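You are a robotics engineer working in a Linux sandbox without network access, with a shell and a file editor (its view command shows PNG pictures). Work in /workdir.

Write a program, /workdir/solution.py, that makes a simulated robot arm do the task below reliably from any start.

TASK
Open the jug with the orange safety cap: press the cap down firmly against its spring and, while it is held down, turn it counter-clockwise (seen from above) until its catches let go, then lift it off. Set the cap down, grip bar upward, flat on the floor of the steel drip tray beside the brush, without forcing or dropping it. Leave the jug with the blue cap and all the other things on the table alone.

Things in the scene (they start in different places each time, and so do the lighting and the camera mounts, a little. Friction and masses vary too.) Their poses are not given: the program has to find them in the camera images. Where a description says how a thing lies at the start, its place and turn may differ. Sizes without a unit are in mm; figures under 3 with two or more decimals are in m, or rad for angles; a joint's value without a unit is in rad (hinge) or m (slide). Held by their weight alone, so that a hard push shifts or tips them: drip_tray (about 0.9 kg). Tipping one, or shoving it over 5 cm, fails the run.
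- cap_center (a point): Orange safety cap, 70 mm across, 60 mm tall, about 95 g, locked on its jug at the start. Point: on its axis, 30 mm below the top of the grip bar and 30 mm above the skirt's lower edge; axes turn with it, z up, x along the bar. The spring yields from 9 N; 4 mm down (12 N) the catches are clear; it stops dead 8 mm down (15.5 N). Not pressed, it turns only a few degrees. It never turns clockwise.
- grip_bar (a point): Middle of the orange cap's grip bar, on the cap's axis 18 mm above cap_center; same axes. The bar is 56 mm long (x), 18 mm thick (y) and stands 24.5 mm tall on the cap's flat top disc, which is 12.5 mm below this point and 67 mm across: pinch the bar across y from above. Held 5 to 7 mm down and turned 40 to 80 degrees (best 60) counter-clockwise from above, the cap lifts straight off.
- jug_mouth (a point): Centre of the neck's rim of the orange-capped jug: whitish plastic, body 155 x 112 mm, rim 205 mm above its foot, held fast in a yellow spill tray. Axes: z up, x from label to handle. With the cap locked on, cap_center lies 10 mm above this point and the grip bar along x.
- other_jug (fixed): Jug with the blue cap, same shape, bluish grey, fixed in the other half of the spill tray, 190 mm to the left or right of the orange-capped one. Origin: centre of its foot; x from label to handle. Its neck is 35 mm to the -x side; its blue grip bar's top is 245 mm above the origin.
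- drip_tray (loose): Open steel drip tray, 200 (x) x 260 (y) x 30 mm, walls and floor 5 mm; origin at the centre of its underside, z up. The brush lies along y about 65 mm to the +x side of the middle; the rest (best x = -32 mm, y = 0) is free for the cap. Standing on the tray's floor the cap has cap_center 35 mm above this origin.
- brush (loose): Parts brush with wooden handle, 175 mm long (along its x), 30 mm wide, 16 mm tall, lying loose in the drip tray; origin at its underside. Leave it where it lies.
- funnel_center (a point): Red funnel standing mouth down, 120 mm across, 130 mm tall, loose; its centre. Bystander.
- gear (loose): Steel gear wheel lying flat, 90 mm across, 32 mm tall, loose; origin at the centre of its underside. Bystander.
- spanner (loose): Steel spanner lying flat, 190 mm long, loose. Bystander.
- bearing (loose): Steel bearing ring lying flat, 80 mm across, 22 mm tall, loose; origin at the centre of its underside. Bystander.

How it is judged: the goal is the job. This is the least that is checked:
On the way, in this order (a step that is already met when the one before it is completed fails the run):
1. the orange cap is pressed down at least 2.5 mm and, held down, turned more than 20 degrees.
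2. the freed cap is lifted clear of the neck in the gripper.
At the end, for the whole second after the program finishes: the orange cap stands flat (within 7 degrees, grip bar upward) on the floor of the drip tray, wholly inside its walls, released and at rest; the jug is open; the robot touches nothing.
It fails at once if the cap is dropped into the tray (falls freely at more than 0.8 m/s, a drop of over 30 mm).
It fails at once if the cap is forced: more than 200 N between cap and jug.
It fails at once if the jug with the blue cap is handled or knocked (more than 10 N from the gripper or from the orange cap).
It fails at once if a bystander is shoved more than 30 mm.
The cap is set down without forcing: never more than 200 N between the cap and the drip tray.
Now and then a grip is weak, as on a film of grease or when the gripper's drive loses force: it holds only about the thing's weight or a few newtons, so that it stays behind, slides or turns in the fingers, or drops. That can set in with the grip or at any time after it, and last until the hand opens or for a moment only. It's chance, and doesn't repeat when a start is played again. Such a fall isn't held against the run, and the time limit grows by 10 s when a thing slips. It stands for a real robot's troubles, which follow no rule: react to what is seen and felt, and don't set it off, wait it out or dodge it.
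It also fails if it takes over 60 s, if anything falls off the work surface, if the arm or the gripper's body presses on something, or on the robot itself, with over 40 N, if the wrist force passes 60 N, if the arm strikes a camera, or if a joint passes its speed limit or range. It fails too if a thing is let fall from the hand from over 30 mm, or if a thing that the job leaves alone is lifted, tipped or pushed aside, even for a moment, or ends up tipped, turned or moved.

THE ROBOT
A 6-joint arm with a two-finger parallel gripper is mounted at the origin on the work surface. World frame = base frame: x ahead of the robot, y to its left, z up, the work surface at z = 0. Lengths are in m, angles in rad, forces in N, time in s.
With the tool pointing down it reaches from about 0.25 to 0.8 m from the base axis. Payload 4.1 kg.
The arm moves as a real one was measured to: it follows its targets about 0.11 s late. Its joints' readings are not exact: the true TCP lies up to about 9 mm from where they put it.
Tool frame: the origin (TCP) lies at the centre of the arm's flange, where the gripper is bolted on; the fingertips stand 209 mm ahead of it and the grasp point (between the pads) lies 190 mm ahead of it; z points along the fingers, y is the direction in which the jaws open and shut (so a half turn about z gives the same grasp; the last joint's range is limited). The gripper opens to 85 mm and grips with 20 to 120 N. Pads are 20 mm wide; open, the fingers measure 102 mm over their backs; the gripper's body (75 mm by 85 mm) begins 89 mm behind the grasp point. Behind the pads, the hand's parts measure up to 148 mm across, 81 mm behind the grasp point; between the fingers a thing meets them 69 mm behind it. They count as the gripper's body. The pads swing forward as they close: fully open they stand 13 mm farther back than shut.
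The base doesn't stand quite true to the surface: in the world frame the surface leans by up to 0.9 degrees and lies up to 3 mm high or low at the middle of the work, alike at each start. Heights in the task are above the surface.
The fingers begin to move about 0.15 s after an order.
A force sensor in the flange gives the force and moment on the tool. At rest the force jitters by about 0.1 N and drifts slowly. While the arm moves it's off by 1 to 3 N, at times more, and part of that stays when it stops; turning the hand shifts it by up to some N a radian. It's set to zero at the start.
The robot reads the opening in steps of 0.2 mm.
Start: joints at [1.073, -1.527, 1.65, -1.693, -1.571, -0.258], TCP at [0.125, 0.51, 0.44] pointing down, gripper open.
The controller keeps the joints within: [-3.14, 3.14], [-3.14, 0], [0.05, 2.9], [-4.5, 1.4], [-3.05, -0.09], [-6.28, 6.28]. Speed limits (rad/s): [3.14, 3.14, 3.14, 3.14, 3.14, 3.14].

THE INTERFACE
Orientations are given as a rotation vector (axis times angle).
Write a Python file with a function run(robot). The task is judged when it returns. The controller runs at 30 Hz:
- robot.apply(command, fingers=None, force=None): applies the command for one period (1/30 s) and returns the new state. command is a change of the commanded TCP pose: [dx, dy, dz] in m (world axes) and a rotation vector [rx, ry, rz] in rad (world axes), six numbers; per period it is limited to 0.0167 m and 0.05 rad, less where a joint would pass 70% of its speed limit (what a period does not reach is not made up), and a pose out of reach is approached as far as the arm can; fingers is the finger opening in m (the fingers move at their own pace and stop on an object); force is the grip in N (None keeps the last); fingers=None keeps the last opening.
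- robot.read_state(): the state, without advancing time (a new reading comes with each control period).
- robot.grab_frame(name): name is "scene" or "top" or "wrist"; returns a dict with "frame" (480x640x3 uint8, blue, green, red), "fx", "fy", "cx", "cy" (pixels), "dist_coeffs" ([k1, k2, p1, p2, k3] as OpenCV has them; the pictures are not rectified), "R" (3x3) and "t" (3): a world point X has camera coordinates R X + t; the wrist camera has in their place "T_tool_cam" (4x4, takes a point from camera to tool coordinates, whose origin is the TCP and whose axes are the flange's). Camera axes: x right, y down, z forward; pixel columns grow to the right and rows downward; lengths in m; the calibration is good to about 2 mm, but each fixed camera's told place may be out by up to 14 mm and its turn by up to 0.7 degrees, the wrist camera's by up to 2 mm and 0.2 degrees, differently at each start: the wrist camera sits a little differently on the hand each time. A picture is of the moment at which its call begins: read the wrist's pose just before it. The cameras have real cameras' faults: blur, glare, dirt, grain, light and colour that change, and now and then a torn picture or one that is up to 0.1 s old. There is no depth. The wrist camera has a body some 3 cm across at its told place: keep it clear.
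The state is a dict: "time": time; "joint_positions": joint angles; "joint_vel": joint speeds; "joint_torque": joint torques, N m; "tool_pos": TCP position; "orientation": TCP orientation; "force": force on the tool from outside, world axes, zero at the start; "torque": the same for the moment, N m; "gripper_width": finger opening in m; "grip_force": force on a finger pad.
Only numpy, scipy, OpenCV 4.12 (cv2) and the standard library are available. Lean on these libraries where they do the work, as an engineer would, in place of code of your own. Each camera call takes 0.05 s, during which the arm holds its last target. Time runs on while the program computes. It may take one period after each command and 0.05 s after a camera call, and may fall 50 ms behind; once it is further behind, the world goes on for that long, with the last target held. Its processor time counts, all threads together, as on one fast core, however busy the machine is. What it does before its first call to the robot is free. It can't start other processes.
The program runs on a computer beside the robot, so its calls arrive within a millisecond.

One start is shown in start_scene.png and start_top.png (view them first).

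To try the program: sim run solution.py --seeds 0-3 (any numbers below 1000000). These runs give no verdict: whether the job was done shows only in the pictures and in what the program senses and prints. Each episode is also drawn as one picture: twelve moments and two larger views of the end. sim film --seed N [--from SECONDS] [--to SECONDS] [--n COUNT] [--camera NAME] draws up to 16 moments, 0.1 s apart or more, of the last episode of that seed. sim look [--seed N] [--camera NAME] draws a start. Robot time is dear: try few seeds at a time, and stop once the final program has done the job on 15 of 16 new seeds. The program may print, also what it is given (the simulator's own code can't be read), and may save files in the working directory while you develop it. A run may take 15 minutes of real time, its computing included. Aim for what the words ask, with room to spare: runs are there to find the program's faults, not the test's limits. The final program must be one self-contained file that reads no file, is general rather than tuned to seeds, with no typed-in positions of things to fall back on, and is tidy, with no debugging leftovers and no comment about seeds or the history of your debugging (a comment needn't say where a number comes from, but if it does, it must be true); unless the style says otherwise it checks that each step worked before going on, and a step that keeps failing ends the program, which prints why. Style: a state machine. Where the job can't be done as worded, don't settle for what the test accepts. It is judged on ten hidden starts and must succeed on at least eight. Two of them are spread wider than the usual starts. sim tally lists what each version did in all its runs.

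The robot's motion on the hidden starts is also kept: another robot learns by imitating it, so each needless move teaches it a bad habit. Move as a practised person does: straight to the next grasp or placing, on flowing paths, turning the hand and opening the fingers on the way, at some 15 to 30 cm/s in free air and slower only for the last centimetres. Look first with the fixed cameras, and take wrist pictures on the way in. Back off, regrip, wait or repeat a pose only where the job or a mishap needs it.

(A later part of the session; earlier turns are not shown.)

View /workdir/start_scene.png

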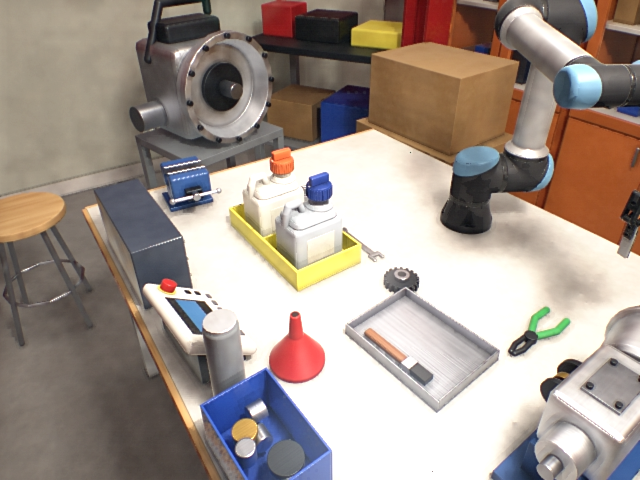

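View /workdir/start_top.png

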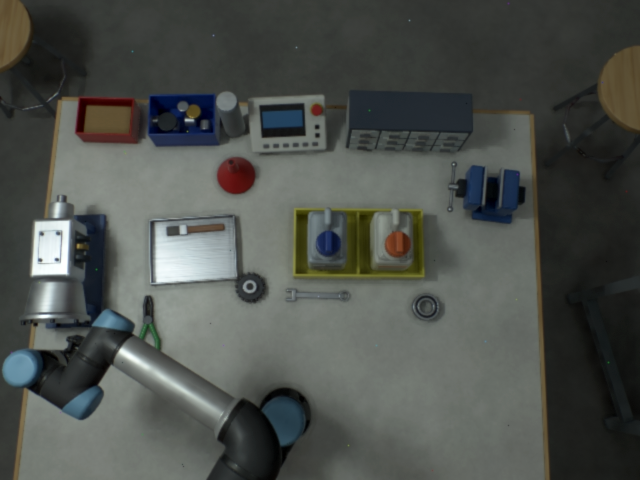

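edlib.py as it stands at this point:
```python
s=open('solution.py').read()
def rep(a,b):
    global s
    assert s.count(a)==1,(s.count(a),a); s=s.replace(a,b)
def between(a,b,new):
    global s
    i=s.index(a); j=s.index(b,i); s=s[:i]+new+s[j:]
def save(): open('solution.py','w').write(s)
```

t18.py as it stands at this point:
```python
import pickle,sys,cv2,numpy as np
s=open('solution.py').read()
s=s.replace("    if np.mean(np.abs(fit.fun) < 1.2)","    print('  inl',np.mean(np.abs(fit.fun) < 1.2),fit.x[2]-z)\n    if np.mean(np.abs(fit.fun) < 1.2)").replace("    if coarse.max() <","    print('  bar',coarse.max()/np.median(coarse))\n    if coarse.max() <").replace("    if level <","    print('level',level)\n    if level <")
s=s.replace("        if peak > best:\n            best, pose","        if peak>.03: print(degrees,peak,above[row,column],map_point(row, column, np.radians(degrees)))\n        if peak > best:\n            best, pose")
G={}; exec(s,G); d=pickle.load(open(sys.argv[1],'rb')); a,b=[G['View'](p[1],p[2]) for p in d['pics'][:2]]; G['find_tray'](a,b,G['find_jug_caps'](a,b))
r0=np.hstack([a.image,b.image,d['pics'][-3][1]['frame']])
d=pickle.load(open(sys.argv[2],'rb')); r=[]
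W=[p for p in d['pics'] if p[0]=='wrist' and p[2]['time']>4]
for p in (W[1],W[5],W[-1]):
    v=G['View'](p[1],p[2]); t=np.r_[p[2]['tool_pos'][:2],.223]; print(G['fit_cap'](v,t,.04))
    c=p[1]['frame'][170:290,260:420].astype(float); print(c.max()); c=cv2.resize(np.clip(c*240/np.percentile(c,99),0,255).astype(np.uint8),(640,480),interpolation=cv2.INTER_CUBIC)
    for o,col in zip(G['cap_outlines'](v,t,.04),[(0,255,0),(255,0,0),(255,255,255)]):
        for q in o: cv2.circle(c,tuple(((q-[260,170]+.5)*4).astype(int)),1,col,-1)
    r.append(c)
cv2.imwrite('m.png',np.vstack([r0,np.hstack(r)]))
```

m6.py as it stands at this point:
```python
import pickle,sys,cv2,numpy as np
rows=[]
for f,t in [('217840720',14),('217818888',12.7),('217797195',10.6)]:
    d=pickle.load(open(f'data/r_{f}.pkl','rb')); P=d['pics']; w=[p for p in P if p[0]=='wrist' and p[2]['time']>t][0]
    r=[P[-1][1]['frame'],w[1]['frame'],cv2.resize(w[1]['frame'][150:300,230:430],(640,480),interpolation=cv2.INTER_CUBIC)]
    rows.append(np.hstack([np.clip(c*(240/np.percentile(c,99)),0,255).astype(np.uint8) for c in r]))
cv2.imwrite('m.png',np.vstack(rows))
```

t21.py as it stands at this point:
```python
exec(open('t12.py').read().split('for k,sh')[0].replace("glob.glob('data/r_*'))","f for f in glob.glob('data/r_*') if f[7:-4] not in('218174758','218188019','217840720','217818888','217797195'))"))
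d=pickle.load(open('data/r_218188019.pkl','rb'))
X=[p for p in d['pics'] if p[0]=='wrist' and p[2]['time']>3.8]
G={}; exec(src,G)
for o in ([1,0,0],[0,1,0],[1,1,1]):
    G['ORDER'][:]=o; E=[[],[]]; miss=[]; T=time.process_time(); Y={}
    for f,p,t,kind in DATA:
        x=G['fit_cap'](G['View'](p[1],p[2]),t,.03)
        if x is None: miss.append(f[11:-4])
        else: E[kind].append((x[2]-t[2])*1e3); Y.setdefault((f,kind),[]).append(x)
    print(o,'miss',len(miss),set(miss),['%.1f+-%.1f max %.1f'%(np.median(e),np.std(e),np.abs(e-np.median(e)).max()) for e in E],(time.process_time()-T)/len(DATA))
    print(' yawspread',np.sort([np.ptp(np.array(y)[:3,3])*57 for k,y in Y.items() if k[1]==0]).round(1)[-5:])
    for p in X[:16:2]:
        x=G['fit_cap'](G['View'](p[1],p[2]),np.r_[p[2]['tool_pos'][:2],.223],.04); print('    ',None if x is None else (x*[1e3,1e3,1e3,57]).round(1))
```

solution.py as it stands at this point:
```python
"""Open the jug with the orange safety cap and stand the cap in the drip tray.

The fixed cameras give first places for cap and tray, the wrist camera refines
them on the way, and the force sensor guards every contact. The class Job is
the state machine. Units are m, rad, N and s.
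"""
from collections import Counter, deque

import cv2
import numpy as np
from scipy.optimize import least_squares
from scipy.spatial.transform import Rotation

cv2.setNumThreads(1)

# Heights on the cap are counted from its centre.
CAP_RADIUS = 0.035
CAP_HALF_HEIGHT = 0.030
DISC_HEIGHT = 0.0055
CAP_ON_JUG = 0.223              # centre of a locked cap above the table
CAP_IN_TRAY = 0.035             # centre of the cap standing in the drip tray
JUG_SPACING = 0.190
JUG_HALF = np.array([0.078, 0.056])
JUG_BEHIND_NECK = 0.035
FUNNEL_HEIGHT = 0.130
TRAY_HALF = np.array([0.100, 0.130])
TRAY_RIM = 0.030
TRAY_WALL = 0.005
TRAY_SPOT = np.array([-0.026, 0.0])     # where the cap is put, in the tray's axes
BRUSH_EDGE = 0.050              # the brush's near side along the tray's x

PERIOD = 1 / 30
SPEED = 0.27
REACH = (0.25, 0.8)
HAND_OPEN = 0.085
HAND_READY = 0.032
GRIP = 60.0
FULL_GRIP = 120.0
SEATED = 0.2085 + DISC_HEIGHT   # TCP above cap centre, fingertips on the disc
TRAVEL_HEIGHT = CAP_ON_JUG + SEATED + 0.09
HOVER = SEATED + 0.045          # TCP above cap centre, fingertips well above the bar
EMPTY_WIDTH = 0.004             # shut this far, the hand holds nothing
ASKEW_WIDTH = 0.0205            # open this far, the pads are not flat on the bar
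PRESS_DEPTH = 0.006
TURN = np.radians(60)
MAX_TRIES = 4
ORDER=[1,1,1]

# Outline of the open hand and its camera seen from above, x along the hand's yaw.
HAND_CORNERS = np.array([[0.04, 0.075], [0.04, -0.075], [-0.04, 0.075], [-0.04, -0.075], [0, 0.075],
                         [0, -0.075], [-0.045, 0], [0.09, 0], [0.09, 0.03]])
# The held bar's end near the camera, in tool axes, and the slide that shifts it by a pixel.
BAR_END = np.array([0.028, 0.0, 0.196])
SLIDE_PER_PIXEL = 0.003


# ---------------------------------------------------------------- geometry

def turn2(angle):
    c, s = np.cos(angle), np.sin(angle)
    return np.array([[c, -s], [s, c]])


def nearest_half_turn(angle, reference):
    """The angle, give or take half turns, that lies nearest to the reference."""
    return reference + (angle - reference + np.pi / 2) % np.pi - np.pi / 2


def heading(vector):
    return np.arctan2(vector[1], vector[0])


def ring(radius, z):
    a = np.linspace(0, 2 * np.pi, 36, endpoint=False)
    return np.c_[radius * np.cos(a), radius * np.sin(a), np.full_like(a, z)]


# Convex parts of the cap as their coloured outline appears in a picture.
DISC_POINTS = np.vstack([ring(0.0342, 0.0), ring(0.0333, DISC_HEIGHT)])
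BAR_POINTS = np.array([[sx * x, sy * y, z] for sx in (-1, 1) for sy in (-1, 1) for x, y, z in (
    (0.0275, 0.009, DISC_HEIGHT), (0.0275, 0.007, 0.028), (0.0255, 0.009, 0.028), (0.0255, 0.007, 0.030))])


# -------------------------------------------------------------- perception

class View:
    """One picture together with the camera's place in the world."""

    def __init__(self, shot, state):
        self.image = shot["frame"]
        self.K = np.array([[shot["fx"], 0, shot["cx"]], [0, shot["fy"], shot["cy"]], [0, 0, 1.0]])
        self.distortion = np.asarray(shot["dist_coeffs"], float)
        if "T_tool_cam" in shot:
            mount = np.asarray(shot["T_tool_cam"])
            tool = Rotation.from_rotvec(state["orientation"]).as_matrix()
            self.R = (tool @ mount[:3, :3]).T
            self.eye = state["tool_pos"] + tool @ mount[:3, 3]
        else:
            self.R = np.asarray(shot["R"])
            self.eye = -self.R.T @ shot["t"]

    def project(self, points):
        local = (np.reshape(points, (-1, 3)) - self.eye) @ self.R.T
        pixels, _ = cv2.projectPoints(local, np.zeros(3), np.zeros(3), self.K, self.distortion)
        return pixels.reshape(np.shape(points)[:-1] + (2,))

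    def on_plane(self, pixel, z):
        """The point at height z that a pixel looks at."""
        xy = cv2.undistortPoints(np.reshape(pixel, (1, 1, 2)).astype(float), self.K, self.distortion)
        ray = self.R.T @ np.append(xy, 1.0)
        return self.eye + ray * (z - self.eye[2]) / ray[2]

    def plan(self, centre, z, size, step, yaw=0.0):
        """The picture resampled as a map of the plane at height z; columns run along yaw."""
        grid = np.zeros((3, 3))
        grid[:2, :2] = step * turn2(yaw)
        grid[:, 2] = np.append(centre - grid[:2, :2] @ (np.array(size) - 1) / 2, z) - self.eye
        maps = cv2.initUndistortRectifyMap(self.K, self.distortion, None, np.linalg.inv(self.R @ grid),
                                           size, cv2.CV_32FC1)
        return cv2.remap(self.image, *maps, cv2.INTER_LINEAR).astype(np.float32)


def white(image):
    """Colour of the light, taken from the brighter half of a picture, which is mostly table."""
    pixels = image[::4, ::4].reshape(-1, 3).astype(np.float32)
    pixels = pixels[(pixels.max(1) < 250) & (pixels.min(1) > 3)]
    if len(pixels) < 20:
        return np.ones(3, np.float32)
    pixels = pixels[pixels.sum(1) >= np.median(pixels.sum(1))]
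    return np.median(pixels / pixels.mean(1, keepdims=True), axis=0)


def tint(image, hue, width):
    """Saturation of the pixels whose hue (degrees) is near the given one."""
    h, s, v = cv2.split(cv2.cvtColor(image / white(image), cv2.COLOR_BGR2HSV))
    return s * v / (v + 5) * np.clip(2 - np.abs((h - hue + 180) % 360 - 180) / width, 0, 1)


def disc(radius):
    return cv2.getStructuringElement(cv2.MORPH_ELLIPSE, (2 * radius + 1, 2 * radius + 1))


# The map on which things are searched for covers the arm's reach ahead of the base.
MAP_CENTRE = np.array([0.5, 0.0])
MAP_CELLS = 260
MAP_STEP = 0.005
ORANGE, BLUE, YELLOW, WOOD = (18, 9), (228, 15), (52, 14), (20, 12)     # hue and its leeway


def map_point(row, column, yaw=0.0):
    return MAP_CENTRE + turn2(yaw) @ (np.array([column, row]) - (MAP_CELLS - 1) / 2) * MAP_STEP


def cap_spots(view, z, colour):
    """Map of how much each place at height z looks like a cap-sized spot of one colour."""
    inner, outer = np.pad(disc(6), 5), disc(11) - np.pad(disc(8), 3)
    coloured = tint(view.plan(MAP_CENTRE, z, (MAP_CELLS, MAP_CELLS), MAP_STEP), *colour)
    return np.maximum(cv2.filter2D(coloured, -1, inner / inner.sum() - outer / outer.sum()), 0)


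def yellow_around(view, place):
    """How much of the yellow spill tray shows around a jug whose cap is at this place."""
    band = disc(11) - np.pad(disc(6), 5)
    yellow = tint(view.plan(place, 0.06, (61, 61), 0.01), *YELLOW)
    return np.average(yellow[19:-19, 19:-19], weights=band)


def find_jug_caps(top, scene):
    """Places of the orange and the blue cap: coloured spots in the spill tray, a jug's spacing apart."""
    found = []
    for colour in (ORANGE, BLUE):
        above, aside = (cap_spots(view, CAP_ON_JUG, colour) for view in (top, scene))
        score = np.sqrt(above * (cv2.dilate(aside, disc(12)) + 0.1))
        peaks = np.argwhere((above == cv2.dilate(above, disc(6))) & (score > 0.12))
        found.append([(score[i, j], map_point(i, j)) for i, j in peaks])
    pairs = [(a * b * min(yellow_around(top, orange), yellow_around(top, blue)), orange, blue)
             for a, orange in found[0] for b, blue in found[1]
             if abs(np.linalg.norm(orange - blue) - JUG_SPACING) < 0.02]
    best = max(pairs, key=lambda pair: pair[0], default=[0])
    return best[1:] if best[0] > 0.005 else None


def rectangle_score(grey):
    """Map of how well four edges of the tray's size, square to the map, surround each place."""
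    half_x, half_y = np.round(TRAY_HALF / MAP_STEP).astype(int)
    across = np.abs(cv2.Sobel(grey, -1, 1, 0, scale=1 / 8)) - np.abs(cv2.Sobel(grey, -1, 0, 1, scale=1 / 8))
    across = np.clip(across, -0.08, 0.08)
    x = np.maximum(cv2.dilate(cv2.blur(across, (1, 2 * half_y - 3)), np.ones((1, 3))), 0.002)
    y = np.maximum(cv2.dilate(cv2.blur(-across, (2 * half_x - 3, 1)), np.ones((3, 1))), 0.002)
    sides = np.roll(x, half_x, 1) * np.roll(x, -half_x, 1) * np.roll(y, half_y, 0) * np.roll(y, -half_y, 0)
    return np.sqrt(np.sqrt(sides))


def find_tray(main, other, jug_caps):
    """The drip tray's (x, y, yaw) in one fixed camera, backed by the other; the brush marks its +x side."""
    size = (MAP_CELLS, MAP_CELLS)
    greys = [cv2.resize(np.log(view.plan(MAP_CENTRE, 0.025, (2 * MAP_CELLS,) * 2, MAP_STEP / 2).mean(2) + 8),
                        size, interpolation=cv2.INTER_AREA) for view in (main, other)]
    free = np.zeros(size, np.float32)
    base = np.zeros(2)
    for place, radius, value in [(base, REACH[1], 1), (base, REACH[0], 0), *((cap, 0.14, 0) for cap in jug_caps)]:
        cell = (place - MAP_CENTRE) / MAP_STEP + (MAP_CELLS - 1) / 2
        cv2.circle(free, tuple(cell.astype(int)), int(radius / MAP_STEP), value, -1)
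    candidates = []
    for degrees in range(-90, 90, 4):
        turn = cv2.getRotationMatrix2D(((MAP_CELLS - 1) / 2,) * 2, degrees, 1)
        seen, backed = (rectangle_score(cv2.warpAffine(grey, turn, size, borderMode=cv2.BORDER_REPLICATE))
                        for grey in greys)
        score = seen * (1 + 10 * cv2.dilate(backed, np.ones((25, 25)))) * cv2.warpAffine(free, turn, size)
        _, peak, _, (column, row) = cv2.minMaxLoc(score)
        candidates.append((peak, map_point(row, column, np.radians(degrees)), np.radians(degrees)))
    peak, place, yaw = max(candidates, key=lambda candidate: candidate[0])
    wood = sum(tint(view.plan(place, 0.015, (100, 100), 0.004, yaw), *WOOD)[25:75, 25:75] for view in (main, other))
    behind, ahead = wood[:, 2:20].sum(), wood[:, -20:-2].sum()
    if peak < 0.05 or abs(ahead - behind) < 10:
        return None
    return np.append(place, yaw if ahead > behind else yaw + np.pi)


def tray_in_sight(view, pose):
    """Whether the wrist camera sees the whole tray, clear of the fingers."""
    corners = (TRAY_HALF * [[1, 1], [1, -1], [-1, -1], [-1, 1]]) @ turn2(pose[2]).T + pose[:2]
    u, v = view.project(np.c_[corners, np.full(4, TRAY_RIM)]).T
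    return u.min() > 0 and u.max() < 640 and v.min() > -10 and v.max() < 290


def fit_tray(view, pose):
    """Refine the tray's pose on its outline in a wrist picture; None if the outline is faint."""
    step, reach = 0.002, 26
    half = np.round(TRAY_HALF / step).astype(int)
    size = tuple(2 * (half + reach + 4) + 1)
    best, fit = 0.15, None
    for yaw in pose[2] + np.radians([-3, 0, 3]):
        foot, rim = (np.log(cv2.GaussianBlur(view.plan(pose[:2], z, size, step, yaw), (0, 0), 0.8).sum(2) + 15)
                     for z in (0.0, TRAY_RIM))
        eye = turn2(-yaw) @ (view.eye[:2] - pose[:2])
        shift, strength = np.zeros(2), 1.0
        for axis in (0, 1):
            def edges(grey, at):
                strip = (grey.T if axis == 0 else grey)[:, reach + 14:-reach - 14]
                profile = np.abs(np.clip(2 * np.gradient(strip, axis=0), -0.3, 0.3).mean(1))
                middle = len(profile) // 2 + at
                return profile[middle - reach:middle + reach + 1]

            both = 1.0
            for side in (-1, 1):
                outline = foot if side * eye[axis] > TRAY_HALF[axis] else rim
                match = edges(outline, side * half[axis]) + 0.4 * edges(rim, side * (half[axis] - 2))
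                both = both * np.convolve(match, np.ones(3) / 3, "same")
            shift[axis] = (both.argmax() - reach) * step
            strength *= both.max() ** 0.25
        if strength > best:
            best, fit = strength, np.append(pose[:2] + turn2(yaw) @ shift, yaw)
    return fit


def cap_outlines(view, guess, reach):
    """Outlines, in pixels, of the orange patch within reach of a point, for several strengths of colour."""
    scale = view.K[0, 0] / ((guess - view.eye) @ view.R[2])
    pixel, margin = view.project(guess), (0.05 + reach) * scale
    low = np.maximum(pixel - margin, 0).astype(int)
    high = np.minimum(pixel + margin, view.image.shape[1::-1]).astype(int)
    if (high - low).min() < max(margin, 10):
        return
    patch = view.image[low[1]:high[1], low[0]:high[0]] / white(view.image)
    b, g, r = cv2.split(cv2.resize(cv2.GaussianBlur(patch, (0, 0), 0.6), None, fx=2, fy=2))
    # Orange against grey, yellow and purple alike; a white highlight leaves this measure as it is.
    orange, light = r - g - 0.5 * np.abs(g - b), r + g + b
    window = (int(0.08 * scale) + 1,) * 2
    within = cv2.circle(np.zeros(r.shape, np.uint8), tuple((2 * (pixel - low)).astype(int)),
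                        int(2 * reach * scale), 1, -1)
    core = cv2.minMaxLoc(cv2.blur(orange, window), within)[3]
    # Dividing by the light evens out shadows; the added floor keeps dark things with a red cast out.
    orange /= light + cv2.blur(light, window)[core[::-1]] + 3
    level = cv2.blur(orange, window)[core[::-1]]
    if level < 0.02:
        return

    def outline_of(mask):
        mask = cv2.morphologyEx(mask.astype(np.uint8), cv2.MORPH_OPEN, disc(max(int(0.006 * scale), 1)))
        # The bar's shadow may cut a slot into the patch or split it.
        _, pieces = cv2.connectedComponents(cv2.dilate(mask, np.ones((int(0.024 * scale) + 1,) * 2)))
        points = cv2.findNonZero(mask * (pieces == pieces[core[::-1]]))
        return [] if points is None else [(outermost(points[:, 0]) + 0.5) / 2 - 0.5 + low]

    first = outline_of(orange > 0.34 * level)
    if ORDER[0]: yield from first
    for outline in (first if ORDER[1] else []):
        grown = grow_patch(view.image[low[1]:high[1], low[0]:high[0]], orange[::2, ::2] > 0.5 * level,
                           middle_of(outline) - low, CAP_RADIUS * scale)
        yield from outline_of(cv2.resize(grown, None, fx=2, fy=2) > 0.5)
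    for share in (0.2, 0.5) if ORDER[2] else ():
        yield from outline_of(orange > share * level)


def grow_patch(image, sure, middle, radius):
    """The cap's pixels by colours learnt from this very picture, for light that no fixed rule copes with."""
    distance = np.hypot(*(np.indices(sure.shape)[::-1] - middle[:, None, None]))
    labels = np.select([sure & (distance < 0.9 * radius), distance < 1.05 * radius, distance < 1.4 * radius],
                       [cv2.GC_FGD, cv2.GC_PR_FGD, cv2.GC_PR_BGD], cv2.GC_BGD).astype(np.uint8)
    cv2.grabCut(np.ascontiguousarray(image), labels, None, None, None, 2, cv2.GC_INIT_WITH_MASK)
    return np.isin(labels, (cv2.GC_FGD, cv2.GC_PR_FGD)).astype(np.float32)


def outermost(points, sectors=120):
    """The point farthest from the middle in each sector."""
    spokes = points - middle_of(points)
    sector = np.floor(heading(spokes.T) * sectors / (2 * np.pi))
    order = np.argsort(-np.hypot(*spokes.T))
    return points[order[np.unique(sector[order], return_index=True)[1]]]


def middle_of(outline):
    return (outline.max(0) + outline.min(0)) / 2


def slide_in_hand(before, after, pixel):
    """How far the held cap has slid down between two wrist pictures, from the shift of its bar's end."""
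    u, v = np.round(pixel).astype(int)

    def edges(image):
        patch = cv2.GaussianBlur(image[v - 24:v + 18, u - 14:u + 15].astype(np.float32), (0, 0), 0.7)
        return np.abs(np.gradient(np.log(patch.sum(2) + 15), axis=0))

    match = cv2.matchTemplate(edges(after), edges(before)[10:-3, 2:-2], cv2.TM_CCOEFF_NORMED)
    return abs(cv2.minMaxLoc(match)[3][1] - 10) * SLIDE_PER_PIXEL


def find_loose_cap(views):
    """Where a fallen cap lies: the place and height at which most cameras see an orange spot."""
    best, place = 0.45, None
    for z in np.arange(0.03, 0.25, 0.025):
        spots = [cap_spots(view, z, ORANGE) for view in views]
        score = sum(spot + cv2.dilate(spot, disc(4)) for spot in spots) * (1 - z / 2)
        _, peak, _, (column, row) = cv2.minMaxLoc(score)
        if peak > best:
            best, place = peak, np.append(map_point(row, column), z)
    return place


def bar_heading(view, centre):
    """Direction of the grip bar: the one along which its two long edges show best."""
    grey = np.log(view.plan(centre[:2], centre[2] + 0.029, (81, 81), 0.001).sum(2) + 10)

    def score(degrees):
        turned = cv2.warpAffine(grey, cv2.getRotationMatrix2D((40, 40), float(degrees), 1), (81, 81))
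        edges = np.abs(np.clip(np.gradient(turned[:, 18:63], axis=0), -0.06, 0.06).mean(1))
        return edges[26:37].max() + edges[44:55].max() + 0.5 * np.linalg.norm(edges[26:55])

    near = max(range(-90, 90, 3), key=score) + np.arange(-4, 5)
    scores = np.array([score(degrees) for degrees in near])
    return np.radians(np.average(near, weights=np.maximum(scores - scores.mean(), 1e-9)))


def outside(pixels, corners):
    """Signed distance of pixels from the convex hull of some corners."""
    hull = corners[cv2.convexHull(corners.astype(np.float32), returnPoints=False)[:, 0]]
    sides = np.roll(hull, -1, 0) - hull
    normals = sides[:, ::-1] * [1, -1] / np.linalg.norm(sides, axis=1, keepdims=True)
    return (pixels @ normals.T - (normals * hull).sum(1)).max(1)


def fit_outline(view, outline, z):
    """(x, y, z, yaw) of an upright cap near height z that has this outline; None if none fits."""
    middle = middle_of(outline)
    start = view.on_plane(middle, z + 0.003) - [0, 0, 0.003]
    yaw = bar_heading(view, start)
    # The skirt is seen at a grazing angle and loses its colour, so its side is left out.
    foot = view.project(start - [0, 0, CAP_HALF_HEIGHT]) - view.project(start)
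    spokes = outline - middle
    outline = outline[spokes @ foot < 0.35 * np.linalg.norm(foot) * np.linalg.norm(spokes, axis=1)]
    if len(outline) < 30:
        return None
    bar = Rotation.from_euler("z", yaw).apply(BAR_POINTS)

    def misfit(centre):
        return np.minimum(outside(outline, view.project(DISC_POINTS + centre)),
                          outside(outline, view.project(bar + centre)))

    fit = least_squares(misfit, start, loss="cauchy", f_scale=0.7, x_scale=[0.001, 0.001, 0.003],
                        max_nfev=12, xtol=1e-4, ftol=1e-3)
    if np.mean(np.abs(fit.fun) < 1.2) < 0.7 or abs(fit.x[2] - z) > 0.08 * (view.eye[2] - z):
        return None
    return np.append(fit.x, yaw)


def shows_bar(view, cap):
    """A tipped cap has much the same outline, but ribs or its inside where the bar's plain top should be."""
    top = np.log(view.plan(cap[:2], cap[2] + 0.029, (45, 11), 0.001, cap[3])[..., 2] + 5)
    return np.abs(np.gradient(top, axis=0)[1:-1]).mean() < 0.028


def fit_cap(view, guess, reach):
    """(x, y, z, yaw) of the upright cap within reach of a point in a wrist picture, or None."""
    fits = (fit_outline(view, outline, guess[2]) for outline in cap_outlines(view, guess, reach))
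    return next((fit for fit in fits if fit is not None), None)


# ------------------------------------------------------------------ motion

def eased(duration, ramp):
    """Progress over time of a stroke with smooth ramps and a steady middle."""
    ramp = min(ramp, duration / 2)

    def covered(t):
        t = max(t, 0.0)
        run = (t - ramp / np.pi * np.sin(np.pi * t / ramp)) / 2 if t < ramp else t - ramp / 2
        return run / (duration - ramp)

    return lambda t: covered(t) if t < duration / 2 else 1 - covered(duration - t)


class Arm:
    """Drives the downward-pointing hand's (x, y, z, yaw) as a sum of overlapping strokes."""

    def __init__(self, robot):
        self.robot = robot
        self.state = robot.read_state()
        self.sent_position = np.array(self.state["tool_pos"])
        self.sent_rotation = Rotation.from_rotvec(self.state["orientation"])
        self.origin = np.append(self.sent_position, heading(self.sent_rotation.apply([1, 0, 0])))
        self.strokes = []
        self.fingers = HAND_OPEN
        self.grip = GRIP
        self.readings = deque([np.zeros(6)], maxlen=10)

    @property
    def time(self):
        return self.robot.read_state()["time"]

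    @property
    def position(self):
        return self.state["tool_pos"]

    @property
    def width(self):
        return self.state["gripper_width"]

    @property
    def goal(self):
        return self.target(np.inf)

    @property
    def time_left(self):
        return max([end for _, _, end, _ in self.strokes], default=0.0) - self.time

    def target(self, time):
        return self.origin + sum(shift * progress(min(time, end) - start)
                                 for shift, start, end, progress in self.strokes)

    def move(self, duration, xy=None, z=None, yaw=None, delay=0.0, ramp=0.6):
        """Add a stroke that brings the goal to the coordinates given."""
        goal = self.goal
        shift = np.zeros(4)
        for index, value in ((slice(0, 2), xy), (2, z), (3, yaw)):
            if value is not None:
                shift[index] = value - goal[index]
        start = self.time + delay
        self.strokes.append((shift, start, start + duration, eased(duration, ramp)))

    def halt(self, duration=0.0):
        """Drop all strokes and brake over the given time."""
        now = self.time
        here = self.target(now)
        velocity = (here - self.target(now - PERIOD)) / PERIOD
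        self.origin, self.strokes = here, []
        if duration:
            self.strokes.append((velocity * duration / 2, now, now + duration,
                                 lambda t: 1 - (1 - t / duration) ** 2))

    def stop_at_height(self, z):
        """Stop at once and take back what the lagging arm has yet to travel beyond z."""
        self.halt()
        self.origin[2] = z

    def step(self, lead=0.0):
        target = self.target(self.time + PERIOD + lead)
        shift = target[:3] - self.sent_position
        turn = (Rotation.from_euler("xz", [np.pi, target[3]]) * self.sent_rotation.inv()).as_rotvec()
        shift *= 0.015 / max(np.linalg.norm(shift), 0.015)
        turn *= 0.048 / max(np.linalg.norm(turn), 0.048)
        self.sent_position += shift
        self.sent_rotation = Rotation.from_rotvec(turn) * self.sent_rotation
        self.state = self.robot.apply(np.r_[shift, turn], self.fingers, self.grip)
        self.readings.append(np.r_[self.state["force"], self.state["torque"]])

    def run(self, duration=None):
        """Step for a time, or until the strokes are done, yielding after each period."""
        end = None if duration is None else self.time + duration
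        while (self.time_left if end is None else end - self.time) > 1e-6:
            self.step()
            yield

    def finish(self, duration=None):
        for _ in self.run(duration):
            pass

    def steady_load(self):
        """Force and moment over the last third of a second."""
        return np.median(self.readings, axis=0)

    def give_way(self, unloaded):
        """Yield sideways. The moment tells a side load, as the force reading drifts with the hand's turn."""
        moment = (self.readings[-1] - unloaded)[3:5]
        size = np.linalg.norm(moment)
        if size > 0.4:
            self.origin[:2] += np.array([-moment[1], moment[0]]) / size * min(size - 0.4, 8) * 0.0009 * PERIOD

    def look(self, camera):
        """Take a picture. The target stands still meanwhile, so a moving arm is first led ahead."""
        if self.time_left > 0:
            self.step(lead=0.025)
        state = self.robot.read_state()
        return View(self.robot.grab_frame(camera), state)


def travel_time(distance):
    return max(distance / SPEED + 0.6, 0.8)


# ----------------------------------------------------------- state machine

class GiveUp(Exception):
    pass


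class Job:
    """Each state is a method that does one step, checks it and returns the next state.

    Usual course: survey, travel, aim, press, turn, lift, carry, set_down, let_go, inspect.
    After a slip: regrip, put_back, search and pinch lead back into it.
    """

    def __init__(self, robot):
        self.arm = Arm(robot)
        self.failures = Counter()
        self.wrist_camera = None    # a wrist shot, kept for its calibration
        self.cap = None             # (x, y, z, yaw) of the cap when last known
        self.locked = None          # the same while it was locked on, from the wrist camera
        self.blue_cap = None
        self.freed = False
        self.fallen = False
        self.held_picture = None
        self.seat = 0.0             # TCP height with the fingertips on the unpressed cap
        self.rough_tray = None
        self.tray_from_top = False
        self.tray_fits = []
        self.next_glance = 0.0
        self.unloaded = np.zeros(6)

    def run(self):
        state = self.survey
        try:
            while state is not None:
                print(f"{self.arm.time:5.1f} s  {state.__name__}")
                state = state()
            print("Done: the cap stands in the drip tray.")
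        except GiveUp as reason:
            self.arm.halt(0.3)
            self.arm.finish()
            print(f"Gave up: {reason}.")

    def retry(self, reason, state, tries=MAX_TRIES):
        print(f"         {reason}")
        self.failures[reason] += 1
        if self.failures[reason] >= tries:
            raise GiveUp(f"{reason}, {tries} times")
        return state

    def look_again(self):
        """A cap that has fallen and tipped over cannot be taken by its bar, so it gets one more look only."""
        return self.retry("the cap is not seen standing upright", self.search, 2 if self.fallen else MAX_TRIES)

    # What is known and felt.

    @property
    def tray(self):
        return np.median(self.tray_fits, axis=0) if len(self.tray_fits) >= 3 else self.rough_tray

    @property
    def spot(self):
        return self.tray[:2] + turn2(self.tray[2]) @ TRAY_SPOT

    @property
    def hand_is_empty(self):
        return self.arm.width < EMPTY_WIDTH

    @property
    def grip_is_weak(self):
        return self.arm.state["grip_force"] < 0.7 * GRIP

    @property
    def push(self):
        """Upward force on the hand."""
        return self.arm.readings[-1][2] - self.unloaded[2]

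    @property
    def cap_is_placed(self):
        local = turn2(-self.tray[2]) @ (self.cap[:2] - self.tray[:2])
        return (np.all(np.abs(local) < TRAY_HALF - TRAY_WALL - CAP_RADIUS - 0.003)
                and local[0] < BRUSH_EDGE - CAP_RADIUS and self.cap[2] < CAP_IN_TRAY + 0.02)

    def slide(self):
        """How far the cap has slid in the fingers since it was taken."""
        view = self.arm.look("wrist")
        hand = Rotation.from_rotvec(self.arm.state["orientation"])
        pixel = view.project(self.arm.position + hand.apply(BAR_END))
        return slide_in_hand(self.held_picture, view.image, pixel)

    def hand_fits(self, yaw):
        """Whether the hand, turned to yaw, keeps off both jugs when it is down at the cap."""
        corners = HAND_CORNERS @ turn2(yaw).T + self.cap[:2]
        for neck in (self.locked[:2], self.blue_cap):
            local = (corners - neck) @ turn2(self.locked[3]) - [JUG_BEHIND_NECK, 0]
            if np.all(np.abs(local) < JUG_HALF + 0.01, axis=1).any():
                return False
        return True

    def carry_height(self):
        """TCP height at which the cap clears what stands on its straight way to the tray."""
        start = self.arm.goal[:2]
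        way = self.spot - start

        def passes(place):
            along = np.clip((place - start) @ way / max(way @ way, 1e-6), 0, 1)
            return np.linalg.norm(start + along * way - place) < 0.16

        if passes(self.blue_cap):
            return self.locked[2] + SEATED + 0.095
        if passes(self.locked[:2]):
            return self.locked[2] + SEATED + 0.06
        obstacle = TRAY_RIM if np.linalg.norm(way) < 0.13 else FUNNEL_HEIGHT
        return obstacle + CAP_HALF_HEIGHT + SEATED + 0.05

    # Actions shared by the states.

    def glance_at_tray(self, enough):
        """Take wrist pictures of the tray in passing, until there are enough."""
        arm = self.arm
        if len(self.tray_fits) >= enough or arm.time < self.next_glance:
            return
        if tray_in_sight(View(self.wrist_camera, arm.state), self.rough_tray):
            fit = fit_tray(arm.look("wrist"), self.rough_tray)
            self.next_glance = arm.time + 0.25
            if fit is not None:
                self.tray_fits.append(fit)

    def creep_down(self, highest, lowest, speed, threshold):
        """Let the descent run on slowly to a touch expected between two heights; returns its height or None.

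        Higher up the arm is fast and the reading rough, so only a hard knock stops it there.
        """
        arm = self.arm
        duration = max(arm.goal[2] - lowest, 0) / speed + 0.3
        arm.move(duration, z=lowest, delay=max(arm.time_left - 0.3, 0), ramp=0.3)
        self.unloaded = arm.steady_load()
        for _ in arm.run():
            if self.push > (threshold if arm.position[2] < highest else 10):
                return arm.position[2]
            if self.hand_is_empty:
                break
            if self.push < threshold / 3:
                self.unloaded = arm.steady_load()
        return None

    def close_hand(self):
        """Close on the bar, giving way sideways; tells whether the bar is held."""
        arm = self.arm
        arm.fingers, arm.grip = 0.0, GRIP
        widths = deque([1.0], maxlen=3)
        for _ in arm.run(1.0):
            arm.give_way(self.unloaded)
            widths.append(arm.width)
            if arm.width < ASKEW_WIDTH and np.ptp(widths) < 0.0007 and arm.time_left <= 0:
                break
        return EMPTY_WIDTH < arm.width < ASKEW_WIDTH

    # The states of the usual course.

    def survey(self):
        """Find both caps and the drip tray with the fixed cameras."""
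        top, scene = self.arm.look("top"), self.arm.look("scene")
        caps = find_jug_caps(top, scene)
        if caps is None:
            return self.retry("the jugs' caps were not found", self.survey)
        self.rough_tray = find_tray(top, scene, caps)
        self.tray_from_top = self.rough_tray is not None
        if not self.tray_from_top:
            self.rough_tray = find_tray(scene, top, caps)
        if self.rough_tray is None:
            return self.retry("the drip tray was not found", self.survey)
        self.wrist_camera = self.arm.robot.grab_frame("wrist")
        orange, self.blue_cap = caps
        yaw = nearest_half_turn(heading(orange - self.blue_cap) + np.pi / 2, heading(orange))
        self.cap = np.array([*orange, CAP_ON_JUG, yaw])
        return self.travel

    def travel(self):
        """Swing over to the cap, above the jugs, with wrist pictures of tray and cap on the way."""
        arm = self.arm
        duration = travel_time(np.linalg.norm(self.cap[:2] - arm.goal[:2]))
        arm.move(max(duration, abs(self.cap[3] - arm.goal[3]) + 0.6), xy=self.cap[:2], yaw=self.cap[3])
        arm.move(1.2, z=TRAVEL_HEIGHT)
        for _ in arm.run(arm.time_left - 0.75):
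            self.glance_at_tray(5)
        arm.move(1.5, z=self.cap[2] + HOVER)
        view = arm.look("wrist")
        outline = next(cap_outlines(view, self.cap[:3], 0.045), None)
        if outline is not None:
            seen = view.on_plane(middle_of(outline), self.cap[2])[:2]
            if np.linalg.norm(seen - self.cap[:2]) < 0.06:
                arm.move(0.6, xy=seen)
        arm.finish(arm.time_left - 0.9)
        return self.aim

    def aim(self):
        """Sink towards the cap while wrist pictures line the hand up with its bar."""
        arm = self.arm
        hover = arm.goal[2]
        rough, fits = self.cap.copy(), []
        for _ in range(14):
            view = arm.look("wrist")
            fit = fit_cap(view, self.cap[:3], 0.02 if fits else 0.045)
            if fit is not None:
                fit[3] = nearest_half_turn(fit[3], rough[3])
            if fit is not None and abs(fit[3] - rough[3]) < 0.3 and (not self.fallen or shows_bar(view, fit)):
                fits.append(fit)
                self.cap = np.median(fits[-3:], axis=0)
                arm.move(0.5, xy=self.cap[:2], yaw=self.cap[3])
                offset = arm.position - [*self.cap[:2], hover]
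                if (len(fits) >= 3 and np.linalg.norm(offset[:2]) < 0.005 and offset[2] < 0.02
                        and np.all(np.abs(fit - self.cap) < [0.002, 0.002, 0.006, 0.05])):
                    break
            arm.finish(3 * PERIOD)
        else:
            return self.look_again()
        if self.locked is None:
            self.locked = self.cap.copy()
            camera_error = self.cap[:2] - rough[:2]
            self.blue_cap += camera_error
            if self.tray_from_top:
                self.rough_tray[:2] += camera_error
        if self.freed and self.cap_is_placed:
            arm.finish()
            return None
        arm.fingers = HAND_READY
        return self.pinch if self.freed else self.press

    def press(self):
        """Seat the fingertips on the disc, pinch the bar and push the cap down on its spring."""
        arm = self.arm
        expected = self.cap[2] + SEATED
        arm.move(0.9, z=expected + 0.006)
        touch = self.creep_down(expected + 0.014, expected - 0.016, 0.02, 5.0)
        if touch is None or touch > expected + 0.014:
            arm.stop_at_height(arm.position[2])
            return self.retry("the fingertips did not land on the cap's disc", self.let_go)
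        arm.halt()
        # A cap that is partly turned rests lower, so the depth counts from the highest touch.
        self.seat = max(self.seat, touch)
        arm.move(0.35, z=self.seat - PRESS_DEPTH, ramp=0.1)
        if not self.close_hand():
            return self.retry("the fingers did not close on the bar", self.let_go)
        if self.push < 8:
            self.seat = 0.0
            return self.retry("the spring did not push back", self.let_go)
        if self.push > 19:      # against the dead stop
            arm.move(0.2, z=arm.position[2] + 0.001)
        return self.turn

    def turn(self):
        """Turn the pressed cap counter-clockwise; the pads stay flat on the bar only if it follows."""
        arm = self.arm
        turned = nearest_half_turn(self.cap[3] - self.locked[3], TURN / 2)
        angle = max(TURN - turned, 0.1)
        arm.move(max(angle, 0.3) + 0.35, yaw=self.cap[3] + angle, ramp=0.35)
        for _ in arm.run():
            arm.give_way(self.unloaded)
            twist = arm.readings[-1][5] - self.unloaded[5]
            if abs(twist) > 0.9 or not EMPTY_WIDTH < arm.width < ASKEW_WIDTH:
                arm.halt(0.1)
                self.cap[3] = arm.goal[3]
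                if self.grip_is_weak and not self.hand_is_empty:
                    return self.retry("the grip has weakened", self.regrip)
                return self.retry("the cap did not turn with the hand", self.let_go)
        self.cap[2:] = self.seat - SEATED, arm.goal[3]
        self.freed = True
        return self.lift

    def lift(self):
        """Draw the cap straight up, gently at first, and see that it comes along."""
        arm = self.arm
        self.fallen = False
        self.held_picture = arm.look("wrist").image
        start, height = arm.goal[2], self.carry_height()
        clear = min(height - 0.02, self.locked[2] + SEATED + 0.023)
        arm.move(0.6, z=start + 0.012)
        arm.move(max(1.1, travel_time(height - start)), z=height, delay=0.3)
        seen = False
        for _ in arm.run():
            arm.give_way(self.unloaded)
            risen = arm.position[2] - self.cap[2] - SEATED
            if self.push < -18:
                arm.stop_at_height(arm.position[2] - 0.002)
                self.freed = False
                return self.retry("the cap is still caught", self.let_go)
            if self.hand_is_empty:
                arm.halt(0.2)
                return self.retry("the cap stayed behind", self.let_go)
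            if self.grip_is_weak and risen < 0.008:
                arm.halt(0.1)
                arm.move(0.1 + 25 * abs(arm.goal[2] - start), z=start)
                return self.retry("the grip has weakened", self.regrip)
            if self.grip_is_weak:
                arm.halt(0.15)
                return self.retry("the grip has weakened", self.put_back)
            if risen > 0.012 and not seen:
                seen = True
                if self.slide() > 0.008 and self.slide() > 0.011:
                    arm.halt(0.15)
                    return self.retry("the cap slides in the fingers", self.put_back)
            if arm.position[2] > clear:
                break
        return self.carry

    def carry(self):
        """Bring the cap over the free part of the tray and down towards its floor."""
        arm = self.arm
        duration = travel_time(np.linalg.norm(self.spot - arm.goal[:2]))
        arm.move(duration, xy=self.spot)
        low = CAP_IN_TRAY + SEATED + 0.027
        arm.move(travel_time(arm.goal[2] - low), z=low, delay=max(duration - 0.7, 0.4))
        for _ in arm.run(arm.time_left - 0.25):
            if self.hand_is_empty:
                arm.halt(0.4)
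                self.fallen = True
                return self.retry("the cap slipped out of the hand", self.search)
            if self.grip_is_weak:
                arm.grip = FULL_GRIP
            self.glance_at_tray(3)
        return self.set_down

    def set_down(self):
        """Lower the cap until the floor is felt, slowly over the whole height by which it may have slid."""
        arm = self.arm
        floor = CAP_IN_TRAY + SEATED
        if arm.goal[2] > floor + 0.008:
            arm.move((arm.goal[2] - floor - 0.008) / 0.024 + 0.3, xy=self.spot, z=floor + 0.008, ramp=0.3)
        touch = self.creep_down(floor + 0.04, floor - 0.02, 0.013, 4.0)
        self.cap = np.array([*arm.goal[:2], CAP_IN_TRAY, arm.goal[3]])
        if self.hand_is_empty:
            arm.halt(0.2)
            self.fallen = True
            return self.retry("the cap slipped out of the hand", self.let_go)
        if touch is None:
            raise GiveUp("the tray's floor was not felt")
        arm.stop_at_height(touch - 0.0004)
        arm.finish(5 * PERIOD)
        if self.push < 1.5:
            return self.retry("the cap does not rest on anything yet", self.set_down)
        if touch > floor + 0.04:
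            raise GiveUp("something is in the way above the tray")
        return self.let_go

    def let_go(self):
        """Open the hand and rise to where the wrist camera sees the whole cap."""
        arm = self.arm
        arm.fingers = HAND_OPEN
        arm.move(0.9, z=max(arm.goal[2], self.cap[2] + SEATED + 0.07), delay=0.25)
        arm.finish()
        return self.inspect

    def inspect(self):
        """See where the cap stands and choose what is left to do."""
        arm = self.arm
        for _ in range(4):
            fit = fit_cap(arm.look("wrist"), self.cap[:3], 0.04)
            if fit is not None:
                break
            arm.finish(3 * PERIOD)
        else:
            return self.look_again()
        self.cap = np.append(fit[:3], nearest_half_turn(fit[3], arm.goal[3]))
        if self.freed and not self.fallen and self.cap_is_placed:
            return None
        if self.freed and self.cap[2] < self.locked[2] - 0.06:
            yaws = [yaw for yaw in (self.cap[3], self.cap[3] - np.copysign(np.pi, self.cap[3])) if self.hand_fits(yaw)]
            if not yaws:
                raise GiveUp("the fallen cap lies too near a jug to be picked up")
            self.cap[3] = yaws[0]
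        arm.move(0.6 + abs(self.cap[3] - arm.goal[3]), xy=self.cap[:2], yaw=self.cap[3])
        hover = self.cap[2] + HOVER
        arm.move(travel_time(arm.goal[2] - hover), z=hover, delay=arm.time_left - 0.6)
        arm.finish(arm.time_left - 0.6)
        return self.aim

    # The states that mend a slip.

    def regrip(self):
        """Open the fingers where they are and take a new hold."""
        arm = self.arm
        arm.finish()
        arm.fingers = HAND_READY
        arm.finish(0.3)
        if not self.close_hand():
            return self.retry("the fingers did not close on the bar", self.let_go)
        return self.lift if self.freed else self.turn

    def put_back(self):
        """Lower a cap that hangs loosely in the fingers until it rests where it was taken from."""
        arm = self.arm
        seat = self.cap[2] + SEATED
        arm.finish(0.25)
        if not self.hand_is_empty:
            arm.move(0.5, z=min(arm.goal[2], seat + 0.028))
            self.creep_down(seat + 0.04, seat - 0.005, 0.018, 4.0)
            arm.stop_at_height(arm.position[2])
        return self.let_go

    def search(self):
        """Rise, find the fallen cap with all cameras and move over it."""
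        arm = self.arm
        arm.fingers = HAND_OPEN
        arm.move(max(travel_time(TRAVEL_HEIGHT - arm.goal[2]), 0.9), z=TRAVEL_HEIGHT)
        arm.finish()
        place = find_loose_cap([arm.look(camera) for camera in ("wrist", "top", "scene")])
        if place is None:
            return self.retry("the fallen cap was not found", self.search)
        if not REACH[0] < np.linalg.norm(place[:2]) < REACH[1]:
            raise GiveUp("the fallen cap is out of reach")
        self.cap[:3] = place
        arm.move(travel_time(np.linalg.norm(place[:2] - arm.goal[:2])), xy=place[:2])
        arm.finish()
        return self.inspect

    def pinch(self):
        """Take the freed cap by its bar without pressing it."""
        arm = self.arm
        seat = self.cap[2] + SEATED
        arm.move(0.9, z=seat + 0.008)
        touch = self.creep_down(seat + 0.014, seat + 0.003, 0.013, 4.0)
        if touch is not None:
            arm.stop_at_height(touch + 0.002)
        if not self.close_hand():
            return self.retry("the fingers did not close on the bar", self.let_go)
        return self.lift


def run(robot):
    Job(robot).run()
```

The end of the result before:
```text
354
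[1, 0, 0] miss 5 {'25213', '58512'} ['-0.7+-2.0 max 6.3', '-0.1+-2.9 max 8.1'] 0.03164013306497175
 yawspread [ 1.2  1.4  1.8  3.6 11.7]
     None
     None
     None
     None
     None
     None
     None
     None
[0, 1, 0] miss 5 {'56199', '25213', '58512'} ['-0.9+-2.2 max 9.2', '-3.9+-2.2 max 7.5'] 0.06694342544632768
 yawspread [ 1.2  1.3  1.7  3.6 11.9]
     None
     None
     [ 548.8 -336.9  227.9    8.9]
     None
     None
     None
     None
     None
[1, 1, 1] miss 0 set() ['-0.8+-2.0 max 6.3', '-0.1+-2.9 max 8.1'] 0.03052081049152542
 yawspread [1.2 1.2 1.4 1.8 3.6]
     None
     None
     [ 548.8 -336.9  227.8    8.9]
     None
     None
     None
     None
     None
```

```bash
cd /workdir; sed -i "s/if coarse.max() <\")/XX\")/" t18.py; sed -i "s/\[(0,255,0),(255,0,0),(255,255,255)\]/[(0,255,0),(255,0,0)]/" t18.py; python3 t18.py data/r_218174758.pkl data/r_218188019.pkl | grep -v "^[-0-9]"
```

View /workdir/m.png

```text
level 0.10893752
  inl 0.6486486486486487 -0.01823885202122319
  inl 0.1232876712328767 -0.058675025854846075
  inl 0.5616438356164384 -0.0041173568688144535
  inl 0.7162162162162162 -0.029010686522796342
None
level 0.10893752
level 0.10526736
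  inl 0.6756756756756757 -0.022657326956661145
  inl 0.6575342465753424 0.003737943419073547
  inl 0.18055555555555555 0.0305178957873726
  inl 0.5205479452054794 -0.039446691774863346
None
level 0.10526736
level 0.1056178
  inl 0.6712328767123288 -0.020645193978088033
  inl 0.6027397260273972 -0.0025887535868164557
  inl 0.1891891891891892 0.0326465631233763
  inl 0.589041095890411 -0.03546650001548429
None
level 0.1056178
```

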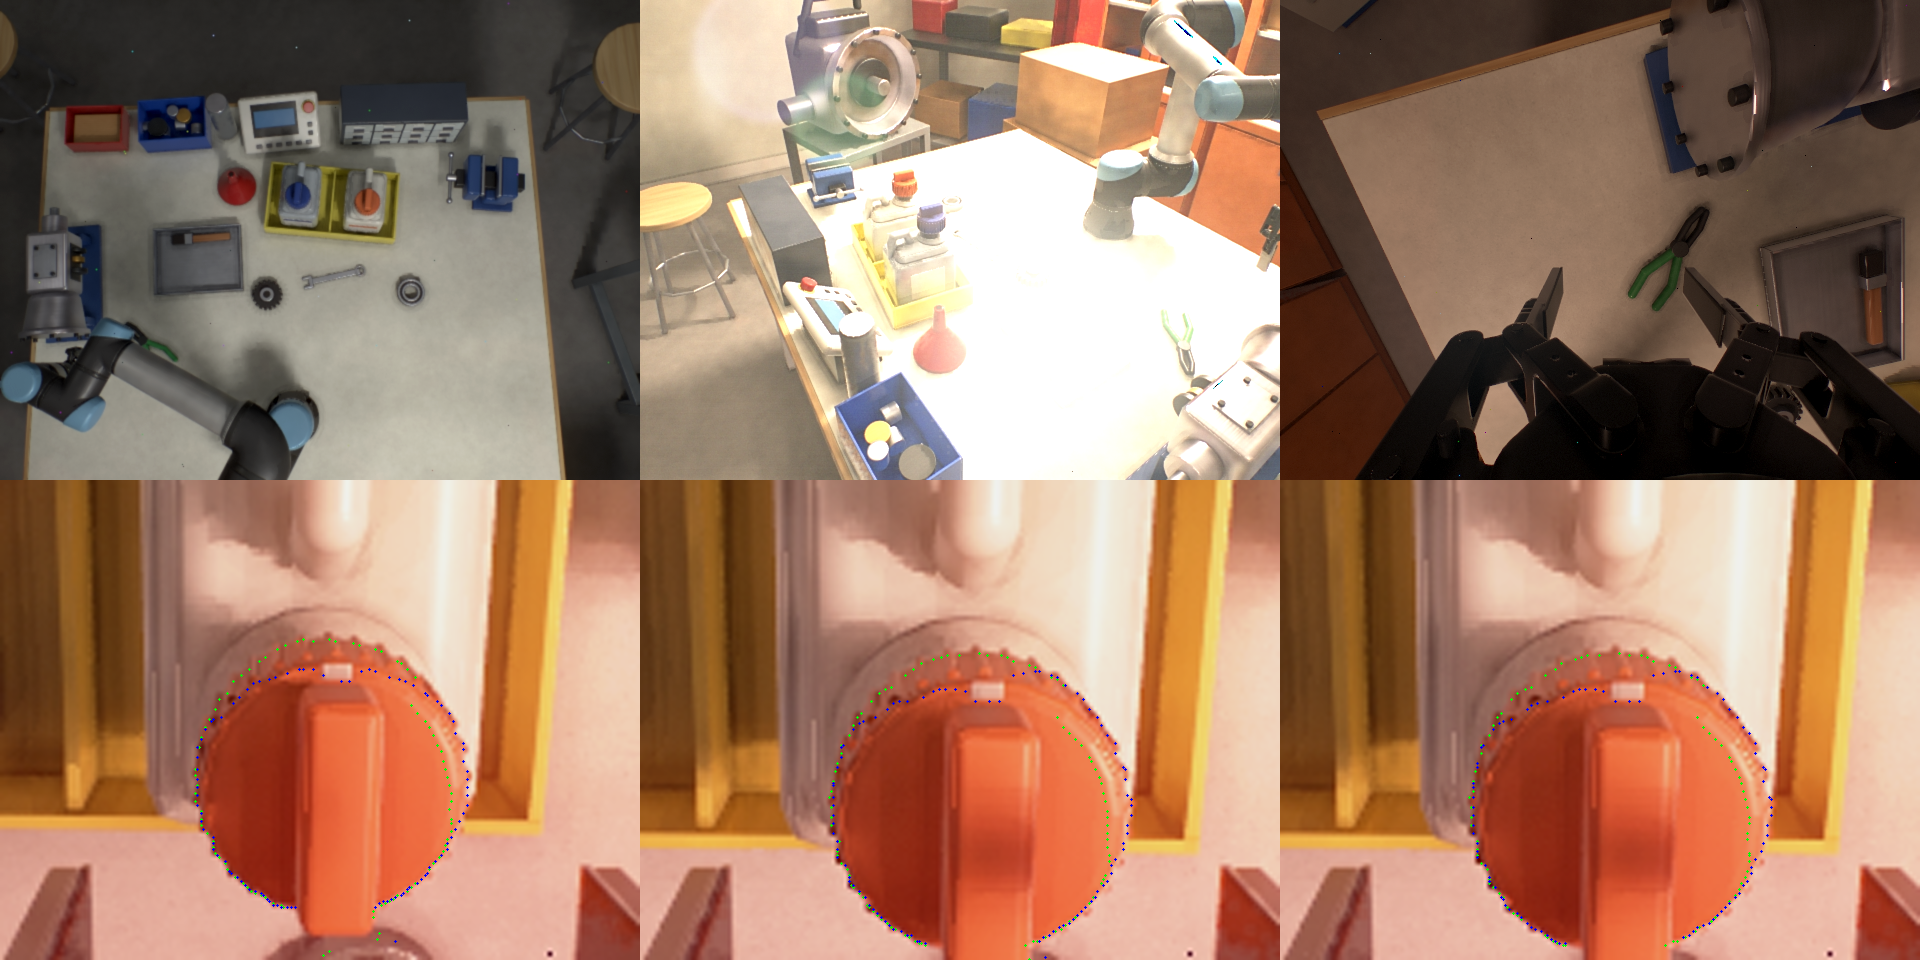

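```bash
cd /workdir; cat > ed17.py <<'E'
from edlib import *
rep("ORDER=[1,1,1]\n","")
rep('''    if ORDER[0]: yield from first
    for outline in (first if ORDER[1] else []):''','''    yield from first
    for outline in first:''')
rep("(0.2, 0.5) if ORDER[2] else ():","(0.2, 0.5):")
rep("within reach of a point, for several strengths of colour.","within reach of a point, the usually best one first.")
rep('"""(x, y, z, yaw) of an upright cap near height z that has this outline; None if none fits."""','"""How well an upright cap near height z fits this outline (1 at best), and its (x, y, z, yaw)."""')
rep("    if len(outline) < 30:\n        return None","    if len(outline) < 30:\n        return 0.0, None")
between("    if np.mean(np.abs(fit.fun) < 1.2)","def shows_bar",'''    quality = np.mean(np.abs(fit.fun) < 1.2) - 3 * abs(fit.x[2] - z) / (view.eye[2] - z)
    return quality, np.append(fit.x, yaw)


''')
between("    fits = (fit_outline","# ------------------------------------------------------------------ motion",'''    best, cap = 0.45, None
    for outline in cap_outlines(view, guess, reach):
        quality, fit = fit_outline(view, outline, guess[2])
        if quality > best:
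            best, cap = quality, fit
        if best > 0.68:
            break
    return cap


''')
save()
E
python3 ed17.py 2>&1 | tail -3 | cut -c1-300; sed -i "s/for o in (.*/for o in [0]:/; s/G\['ORDER'\]\[:\]=o; //; s/X\[:16:2\]/X[:16]/" t21.py; python3 t21.py; cat > t22.py <<'E'
import pickle,numpy as np
from solution import *
for f in ['216640180','216602117','216645806','217840720','217797195','217914450','217914935','217916992']:
    d=pickle.load(open(f'data/r_{f}.pkl','rb')); o=''
    for p in d['pics']:
        st=p[2]
        if p[0]=='wrist' and st['time']>9 and st['gripper_width']>.08 and st['tool_pos'][2]<.36:
            v=View(p[1],st); x=fit_cap(v,np.r_[st['tool_pos'][:2],.038],.04); o+='-' if x is None else ('U' if shows_bar(v,x) else 't')
    print(f,o)
E
python3 t22.py
```

```text
354
0 miss 0 set() ['-0.8+-2.0 max 6.3', '-0.1+-2.9 max 8.1'] 0.02441310538700565
 yawspread [1.2 1.2 1.4 1.8 3.6]
     None
     [ 544.4 -338.8  218.9    8.8]
     None
     None
     [ 548.8 -336.8  227.9    8.9]
     None
     [ 549.2 -336.7  228.5    7.7]
     [ 546.2 -338.1  222.6    9.2]
     None
     None
     [ 546.  -338.7  223.     9.4]
     None
     None
     [ 550.  -336.8  230.7    9.4]
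     None
216640180 tttttttttttttttttt
216602117 UtttttttttUUtttt
216645806 ttttttttttttttttt
217840720 tttttttttttttttttttt
217797195 
217914450 UUUUU
217914935 UUUUU
217916992 UUUUU
```

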